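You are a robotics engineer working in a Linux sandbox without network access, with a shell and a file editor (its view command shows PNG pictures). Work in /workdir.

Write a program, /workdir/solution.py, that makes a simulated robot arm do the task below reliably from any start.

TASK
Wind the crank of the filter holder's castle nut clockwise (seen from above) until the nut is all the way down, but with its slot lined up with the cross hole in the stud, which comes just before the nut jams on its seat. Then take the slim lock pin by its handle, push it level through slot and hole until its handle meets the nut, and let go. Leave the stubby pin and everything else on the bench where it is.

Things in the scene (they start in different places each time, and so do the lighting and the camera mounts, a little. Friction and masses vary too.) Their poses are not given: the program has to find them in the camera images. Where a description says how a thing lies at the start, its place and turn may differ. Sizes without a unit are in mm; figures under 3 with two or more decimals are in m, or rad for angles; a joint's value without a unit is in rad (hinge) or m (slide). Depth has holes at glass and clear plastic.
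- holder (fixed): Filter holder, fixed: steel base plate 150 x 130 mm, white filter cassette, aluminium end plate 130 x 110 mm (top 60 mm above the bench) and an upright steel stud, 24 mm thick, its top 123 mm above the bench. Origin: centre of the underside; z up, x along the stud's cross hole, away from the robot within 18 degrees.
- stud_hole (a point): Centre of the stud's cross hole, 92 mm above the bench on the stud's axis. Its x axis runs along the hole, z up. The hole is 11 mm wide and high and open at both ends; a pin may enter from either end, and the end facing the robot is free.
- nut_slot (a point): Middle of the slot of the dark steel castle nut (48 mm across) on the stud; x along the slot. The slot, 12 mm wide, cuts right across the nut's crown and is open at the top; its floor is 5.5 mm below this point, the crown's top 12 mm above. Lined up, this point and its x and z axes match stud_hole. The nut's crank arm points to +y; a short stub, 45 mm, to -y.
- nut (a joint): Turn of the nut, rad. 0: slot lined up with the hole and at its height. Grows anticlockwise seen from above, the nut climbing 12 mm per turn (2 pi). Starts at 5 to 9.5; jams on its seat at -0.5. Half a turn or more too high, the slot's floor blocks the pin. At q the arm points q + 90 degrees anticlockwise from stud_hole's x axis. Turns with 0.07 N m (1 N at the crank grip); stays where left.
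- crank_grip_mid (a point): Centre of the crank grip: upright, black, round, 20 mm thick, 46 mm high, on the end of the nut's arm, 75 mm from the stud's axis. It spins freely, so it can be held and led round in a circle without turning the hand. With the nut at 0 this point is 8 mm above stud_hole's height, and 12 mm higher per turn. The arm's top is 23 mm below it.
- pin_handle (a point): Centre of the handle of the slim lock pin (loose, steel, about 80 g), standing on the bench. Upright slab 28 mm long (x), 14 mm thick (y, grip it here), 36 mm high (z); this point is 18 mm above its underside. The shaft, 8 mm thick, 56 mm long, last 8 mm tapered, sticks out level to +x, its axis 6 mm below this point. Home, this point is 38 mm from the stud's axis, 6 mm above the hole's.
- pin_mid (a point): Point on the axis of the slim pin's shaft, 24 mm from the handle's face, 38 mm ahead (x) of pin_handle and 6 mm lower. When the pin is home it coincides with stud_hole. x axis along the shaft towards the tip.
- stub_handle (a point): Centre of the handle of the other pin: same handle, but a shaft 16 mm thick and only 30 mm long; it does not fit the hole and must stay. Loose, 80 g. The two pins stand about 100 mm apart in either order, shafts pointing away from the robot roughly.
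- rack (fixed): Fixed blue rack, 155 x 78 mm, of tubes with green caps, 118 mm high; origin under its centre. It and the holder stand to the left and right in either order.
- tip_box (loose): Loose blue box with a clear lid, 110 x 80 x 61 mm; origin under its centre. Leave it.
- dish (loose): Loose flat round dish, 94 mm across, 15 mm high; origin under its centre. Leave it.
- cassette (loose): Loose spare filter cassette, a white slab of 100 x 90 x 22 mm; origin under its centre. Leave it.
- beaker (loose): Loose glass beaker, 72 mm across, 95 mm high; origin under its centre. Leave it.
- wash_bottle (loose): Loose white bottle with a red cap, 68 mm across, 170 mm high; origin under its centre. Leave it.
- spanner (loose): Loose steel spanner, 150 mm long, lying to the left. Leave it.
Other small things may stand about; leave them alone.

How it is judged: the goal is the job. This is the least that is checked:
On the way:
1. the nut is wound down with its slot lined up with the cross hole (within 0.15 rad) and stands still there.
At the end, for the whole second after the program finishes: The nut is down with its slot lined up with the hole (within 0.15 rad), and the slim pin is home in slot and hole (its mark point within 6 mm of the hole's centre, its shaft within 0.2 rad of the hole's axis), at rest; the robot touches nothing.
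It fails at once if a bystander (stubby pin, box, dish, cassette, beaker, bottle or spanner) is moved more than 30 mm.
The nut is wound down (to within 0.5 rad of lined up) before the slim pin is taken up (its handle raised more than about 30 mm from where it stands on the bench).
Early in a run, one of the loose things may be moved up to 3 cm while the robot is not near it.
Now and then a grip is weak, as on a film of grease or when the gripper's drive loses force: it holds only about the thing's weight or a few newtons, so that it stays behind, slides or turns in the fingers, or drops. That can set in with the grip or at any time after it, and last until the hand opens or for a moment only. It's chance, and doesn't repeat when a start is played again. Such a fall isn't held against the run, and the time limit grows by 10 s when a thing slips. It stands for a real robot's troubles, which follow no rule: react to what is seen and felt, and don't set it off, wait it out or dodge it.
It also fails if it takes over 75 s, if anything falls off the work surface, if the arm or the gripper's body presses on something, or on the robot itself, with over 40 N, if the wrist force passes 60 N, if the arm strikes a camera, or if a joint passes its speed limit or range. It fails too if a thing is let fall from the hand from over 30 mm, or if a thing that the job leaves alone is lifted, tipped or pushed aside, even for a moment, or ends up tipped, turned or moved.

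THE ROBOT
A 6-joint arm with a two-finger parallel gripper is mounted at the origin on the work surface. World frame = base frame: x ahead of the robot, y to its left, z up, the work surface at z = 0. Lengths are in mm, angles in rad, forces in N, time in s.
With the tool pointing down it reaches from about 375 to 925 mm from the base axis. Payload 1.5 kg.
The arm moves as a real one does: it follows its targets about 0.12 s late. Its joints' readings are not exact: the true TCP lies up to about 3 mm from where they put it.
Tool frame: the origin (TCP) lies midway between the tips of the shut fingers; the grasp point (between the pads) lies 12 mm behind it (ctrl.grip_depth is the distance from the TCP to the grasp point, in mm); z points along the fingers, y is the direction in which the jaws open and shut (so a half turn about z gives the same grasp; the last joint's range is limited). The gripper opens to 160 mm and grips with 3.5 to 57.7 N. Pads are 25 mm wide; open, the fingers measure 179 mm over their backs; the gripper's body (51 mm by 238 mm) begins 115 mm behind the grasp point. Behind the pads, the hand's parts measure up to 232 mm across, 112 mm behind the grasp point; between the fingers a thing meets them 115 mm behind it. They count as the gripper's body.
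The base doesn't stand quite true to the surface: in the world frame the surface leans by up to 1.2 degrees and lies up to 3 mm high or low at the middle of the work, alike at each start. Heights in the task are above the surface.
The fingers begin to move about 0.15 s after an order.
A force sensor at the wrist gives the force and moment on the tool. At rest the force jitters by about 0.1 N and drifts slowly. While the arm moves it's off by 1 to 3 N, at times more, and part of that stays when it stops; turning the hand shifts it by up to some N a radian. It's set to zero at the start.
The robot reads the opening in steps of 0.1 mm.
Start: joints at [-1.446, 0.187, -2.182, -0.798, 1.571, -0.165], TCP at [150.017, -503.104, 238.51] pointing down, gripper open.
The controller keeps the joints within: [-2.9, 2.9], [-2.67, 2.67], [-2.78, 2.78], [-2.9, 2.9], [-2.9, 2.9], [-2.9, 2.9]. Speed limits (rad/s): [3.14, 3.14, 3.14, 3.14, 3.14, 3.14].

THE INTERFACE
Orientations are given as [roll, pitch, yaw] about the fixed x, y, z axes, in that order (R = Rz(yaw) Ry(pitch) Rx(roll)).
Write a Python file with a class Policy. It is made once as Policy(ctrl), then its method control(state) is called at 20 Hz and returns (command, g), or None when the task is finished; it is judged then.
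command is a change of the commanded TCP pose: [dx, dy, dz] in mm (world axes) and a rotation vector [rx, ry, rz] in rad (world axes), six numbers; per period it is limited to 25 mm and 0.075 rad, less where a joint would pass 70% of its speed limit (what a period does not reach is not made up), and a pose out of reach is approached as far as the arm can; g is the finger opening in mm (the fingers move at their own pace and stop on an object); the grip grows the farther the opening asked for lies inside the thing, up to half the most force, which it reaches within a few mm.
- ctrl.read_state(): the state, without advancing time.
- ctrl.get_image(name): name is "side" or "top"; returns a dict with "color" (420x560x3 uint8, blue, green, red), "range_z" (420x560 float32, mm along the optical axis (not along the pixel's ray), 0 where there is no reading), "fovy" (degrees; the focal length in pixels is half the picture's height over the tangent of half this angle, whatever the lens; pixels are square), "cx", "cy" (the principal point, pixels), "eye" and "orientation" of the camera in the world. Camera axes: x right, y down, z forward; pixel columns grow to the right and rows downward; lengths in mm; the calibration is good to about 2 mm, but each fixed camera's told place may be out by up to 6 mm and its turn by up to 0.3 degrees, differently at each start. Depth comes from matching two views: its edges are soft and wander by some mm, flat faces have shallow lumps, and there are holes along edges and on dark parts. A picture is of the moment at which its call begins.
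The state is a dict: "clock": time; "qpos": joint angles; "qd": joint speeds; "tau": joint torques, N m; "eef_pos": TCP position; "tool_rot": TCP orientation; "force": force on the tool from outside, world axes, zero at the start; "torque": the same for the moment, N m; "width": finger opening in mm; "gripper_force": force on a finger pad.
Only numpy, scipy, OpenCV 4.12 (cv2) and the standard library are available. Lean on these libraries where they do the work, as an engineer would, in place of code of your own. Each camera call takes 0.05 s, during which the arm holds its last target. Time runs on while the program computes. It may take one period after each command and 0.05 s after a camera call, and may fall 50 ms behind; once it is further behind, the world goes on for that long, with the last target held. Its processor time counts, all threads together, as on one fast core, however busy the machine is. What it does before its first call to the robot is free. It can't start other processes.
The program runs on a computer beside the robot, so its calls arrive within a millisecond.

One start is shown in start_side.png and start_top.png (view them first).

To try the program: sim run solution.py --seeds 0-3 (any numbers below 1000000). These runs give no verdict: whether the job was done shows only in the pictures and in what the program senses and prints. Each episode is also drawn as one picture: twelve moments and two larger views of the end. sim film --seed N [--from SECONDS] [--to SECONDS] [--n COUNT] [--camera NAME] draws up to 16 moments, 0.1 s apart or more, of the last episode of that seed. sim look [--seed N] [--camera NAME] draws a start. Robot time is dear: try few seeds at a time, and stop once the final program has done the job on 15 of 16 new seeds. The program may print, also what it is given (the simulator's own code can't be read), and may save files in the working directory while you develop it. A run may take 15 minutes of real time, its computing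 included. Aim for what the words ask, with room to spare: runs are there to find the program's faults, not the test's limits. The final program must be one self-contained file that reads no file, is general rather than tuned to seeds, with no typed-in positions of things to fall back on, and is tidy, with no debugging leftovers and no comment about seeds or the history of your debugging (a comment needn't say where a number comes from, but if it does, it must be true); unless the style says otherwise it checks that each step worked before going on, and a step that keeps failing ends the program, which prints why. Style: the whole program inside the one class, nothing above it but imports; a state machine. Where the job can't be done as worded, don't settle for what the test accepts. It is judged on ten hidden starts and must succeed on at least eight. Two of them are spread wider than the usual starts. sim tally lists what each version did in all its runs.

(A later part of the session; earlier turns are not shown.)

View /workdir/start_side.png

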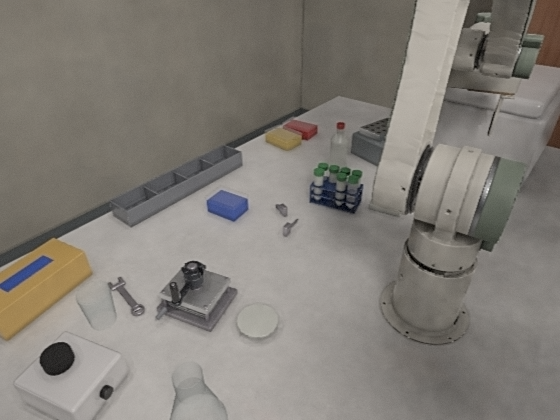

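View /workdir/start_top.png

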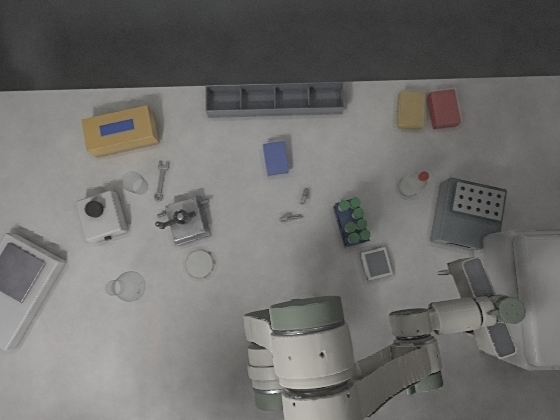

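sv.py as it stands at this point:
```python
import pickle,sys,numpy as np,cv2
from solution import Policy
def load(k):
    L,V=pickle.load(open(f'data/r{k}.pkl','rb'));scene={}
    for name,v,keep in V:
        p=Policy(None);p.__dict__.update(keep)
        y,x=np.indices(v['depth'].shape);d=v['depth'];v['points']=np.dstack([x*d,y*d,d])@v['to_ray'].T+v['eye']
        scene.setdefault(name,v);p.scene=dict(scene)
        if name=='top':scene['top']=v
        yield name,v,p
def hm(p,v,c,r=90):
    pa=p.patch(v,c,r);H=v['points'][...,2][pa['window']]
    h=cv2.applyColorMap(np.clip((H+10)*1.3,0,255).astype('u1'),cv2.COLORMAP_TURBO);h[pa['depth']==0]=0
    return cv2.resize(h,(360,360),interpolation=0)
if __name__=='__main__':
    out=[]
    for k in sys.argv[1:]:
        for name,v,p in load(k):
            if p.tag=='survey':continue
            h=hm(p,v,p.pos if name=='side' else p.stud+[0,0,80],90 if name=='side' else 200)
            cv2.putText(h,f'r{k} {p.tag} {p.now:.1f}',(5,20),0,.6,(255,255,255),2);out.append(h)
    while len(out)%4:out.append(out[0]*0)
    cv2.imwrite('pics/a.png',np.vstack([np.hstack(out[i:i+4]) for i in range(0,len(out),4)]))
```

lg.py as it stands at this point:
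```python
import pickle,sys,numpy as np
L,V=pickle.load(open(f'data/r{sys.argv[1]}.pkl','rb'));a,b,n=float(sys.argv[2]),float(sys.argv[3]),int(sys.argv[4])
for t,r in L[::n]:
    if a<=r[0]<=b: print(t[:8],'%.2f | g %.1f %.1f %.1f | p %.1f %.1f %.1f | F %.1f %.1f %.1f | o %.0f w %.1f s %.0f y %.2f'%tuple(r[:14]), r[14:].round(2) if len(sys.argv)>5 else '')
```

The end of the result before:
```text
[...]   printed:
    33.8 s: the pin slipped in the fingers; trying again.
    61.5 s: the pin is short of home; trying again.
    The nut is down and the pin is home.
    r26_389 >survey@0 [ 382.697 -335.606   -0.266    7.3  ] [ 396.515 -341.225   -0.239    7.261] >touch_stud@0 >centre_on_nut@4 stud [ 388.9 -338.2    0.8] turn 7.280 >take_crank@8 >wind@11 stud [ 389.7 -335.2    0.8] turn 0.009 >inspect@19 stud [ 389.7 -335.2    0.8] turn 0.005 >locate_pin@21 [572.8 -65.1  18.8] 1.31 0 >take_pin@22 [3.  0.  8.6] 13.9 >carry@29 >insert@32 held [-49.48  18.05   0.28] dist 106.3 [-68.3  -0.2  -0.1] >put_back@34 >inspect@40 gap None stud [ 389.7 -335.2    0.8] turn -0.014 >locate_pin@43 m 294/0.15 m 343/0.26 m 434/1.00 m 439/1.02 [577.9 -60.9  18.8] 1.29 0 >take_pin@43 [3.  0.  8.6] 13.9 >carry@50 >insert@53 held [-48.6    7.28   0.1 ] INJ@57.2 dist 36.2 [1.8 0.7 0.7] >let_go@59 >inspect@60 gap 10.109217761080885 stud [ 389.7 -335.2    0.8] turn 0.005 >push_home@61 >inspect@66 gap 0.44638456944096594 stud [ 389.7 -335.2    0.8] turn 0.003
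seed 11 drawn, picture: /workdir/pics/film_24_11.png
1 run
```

```bash
cd /workdir; python3 sv.py 26_389 24_592; python3 lg.py 24_592 41.5 45 3;python3 lg.py 24_592 58 60.5 4; python3 lg.py 26_389 57 66 5
```

View /workdir/pics/a.png

View /workdir/pics/film_24_11.png

```text
drag_pin 41.55 | g 546.9 160.8 41.7 | p 545.4 161.4 47.6 | F -0.2 0.7 -1.4 | o 0 w 0.5 s 0 y -0.13 
drag_pin 41.70 | g 546.9 160.8 41.7 | p 545.0 161.5 39.6 | F -0.5 0.2 -1.1 | o 0 w 0.5 s 0 y -0.13 
drag_pin 41.85 | g 546.9 160.8 41.7 | p 547.0 161.5 41.7 | F -0.3 0.2 -0.2 | o 0 w 0.5 s 0 y -0.13 
drag_pin 42.00 | g 546.9 160.8 41.7 | p 547.3 161.2 42.0 | F -0.4 0.5 -0.2 | o 0 w 0.5 s 0 y -0.13 
drag_pin 42.15 | g 546.9 160.8 41.7 | p 546.9 160.3 41.7 | F -0.7 0.5 -0.3 | o 0 w 0.5 s 0 y -0.13 
drag_pin 42.30 | g 546.9 160.8 39.9 | p 546.8 160.3 41.6 | F -0.3 0.4 0.0 | o 0 w 0.5 s 0 y -0.13 
drag_pin 42.45 | g 546.9 160.8 38.1 | p 546.4 160.2 39.7 | F -0.1 0.3 -0.4 | o 0 w 0.5 s 0 y -0.13 
drag_pin 42.60 | g 546.9 160.8 36.3 | p 545.9 160.2 37.3 | F -0.5 0.3 -0.3 | o 0 w 0.5 s 0 y -0.13 
drag_pin 42.75 | g 546.9 160.8 34.5 | p 545.6 160.3 35.4 | F -0.7 0.4 0.5 | o 0 w 0.5 s 0 y -0.13 
drag_pin 42.90 | g 546.9 160.8 32.7 | p 545.9 160.4 33.8 | F -0.2 0.4 0.9 | o 0 w 0.5 s 1 y -0.13 
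drag_pin 43.05 | g 546.4 156.6 32.7 | p 546.6 160.4 32.8 | F -2.1 0.6 6.1 | o 0 w 0.5 s 3 y -0.13 
drag_pin 43.20 | g 545.8 152.5 32.3 | p 546.3 156.6 32.0 | F -0.1 0.8 0.3 | o 0 w 0.5 s 0 y -0.13 
drag_pin 43.35 | g 545.2 148.3 31.8 | p 544.9 151.9 31.3 | F -0.4 0.6 -0.1 | o 0 w 0.5 s 0 y -0.13 
drag_pin 43.50 | g 544.7 144.1 31.2 | p 544.5 147.8 30.9 | F -0.6 0.3 -0.3 | o 0 w 0.5 s 0 y -0.13 
drag_pin 43.65 | g 544.1 140.0 30.6 | p 543.9 143.7 30.4 | F -0.4 0.4 -0.1 | o 0 w 0.5 s 0 y -0.13 
drag_pin 43.80 | g 543.6 135.8 30.1 | p 543.3 139.6 29.8 | F -0.6 0.4 -0.4 | o 0 w 0.5 s 0 y -0.13 
drag_pin 43.95 | g 543.0 131.7 29.5 | p 542.8 135.5 29.3 | F -0.2 0.4 -0.5 | o 0 w 0.5 s 0 y -0.13 
drag_pin 44.10 | g 542.4 127.5 28.9 | p 542.2 131.3 28.7 | F -0.2 0.6 -0.3 | o 0 w 0.5 s 0 y -0.13 
drag_pin 44.25 | g 541.9 123.3 28.3 | p 541.7 127.2 28.1 | F -0.4 0.5 -0.5 | o 0 w 0.5 s 0 y -0.13 
drag_pin 44.40 | g 541.3 119.2 27.7 | p 541.1 123.0 27.5 | F -0.1 0.3 0.1 | o 0 w 0.5 s 0 y -0.13 
inspect 44.55 | g 541.3 119.2 42.9 | p 540.2 118.9 26.9 | F -0.0 -0.1 -0.4 | o 0 w 0.5 s 0 y -0.13 
inspect 44.70 | g 541.3 119.2 81.0 | p 538.0 118.3 38.6 | F 0.4 0.6 -2.3 | o 0 w 0.5 s 0 y -0.13 
inspect 44.85 | g 541.3 119.2 136.8 | p 538.0 118.0 75.0 | F 1.0 0.2 -1.4 | o 0 w 0.5 s 0 y -0.13 
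inspect 45.00 | g 541.3 119.2 174.8 | p 539.5 118.0 130.9 | F 0.1 -0.3 1.0 | o 0 w 0.5 s 0 y -0.13 
drag_pin 58.05 | g 548.5 156.7 39.0 | p 548.6 156.5 40.9 | F -0.4 0.4 -0.4 | o 0 w 0.5 s 0 y -0.07 
drag_pin 58.25 | g 548.5 156.7 36.6 | p 548.3 156.3 38.6 | F -0.5 0.7 -0.8 | o 0 w 0.5 s 0 y -0.07 
drag_pin 58.45 | g 548.5 156.7 34.2 | p 547.6 156.1 35.4 | F -0.1 0.4 -0.2 | o 0 w 0.5 s 0 y -0.07 
drag_pin 58.65 | g 548.5 156.7 31.8 | p 547.2 156.1 32.7 | F -0.5 0.2 -0.2 | o 0 w 0.5 s 0 y -0.07 
drag_pin 58.85 | g 548.4 155.3 30.0 | p 547.8 156.2 30.8 | F -2.3 0.1 4.1 | o 0 w 0.5 s 2 y -0.07 
drag_pin 59.05 | g 548.0 149.7 29.4 | p 547.8 153.7 29.0 | F -0.5 0.4 -0.1 | o 0 w 0.5 s 0 y -0.07 
drag_pin 59.25 | g 547.6 144.1 28.6 | p 547.4 147.9 28.5 | F -0.3 0.6 -0.4 | o 0 w 0.5 s 0 y -0.07 
drag_pin 59.45 | g 547.2 138.5 27.8 | p 546.8 142.3 27.6 | F -0.5 0.5 -0.2 | o 0 w 0.5 s 0 y -0.07 
drag_pin 59.65 | g 546.8 132.9 27.0 | p 546.3 136.8 26.8 | F -0.3 0.8 -0.3 | o 0 w 0.5 s 0 y -0.07 
drag_pin 59.85 | g 546.4 127.3 26.2 | p 545.9 131.2 26.0 | F -0.3 0.4 -0.0 | o 0 w 0.5 s 0 y -0.07 
drag_pin 60.05 | g 545.9 121.8 25.4 | p 545.5 125.6 25.2 | F -0.5 1.1 -0.5 | o 0 w 0.5 s 0 y -0.07 
drag_pin 60.25 | g 545.5 116.2 24.6 | p 545.1 120.0 24.4 | F -0.2 0.2 -0.0 | o 0 w 0.5 s 0 y -0.07 
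inspect 60.45 | g 545.4 114.8 39.9 | p 544.3 114.5 23.6 | F -0.2 -0.2 -0.7 | o 0 w 0.5 s 0 y -0.07 
insert 57.01 | g 327.9 -319.2 90.2 | p 322.6 -318.0 90.4 | F 0.4 0.0 -0.1 | o 4 w 13.9 s 29 y -0.25 
insert 57.26 | g 336.5 -321.5 90.2 | p 331.0 -320.0 90.1 | F 0.2 -0.2 -0.7 | o 4 w 13.9 s 29 y -0.25 
insert 57.51 | g 343.1 -323.2 90.2 | p 339.5 -322.3 90.2 | F 0.3 -0.0 0.3 | o 4 w 19.9 s 0 y -0.25 
insert 57.76 | g 346.3 -324.0 90.2 | p 344.4 -323.5 90.1 | F 0.3 0.4 -0.1 | o 4 w 20.0 s 0 y -0.25 
insert 58.01 | g 348.2 -324.4 90.4 | p 346.3 -324.1 90.0 | F -2.1 1.4 2.1 | o 4 w 13.8 s 29 y -0.25 
insert 58.26 | g 349.6 -324.7 90.8 | p 347.9 -324.6 90.1 | F -3.1 0.7 2.7 | o 4 w 13.8 s 29 y -0.25 
insert 58.51 | g 351.0 -325.0 91.0 | p 349.3 -324.4 90.5 | F -2.9 -0.3 -0.3 | o 4 w 13.8 s 29 y -0.25 
insert 58.76 | g 352.1 -325.3 91.0 | p 350.6 -324.3 90.7 | F -3.8 0.6 -1.1 | o 4 w 13.8 s 29 y -0.25 
insert 59.01 | g 352.9 -325.5 90.9 | p 351.8 -324.6 90.9 | F -4.7 1.6 -2.0 | o 4 w 13.8 s 29 y -0.25 
let_go 59.26 | g 351.7 -324.7 90.9 | p 352.2 -324.7 91.2 | F -2.8 0.1 -4.7 | o 38 w 13.8 s 29 y -0.25 
let_go 59.51 | g 351.7 -324.7 90.9 | p 354.8 -326.1 93.7 | F 0.9 -0.2 1.1 | o 38 w 26.3 s 0 y -0.25 
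let_go 59.76 | g 348.6 -323.9 115.9 | p 352.0 -324.8 94.4 | F 0.2 -0.0 -1.2 | o 38 w 37.9 s 0 y -0.25 
inspect 60.01 | g 346.8 -323.4 138.0 | p 348.9 -324.8 129.8 | F -0.0 -1.0 2.9 | o 38 w 37.9 s 0 y -0.25 
inspect 60.26 | g 346.8 -323.4 182.9 | p 345.3 -321.2 152.2 | F 0.0 0.4 -2.1 | o 38 w 37.9 s 0 y -0.25 
inspect 60.51 | g 335.6 -332.9 192.4 | p 347.7 -324.8 193.1 | F 1.2 0.9 2.2 | o 38 w 37.9 s 0 y -0.25 
inspect 60.76 | g 276.0 -374.7 204.5 | p 319.4 -344.6 195.2 | F 2.1 1.2 -0.7 | o 38 w 37.9 s 0 y -0.25 
inspect 61.01 | g 185.0 -415.8 221.5 | p 241.6 -392.7 210.9 | F 1.6 -0.8 -0.5 | o 38 w 37.9 s 0 y -0.25 
inspect 61.26 | g 139.7 -428.0 229.6 | p 162.0 -422.6 225.9 | F -1.1 -0.5 0.4 | o 38 w 37.9 s 0 y -0.25 
push_hom 61.71 | g 143.9 -426.0 227.8 | p 137.3 -428.2 230.2 | F -0.1 0.1 0.6 | o 0 w 37.9 s 0 y -0.25 
push_hom 61.96 | g 196.0 -401.1 209.8 | p 158.0 -421.5 224.8 | F -0.6 -0.9 0.6 | o 0 w 15.9 s 0 y -0.25 
push_hom 62.21 | g 272.4 -347.0 180.2 | p 226.5 -384.5 200.5 | F 0.3 -1.2 2.2 | o 0 w 0.5 s 0 y -0.25 
push_hom 62.46 | g 304.8 -315.3 165.7 | p 289.5 -331.7 173.3 | F 1.6 0.5 0.5 | o 0 w 0.5 s 0 y -0.25 
push_hom 62.71 | g 306.3 -313.7 165.0 | p 306.7 -313.9 165.4 | F 0.8 0.5 0.2 | o 0 w 0.5 s 0 y -0.25 
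push_hom 62.96 | g 306.3 -313.7 136.9 | p 307.9 -316.2 162.5 | F -0.5 -0.0 1.9 | o 0 w 0.5 s 0 y -0.25 
push_hom 63.21 | g 306.3 -313.7 96.9 | p 307.1 -315.4 124.0 | F -0.3 -0.3 0.4 | o 0 w 0.5 s 0 y -0.25 
push_hom 63.46 | g 306.3 -313.7 84.8 | p 306.0 -314.2 87.3 | F 0.2 -0.1 -1.1 | o 0 w 0.5 s 0 y -0.25 
push_hom 63.71 | g 306.3 -313.7 84.8 | p 306.7 -315.1 86.0 | F 0.2 -0.2 0.3 | o 0 w 0.5 s 0 y -0.25 
push_hom 63.96 | g 306.3 -313.7 84.8 | p 306.0 -313.9 85.4 | F 0.0 -0.3 0.1 | o 0 w 0.5 s 0 y -0.25 
push_hom 64.21 | g 313.2 -315.5 84.8 | p 307.0 -312.9 84.4 | F -0.2 0.4 0.7 | o 0 w 0.5 s 0 y -0.25 
push_hom 64.46 | g 320.1 -317.2 84.9 | p 315.2 -315.6 84.2 | F -1.9 1.1 1.3 | o 0 w 0.5 s 1 y -0.25 
push_hom 64.71 | g 322.5 -317.7 85.1 | p 319.9 -316.7 84.1 | F -3.2 1.8 2.7 | o 0 w 0.5 s 2 y -0.25 
push_hom 64.96 | g 324.4 -318.2 85.2 | p 322.9 -317.5 85.3 | F -0.9 0.2 0.6 | o 0 w 0.5 s 0 y -0.25 
push_hom 65.21 | g 326.5 -318.7 85.2 | p 324.8 -318.2 85.4 | F -0.9 0.5 1.1 | o 0 w 0.5 s 1 y -0.25 
push_hom 65.46 | g 328.0 -319.0 85.6 | p 326.2 -318.7 85.4 | F -2.3 1.1 2.7 | o 0 w 0.5 s 1 y -0.25 
push_hom 65.71 | g 327.4 -318.8 86.0 | p 326.7 -318.9 85.6 | F -5.8 2.3 4.9 | o 0 w 0.5 s 3 y -0.25 
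inspect 65.96 | g 317.0 -316.4 87.7 | p 323.5 -317.6 86.7 | F 0.4 -0.1 1.0 | o 0 w 0.5 s 0 y -0.25
```

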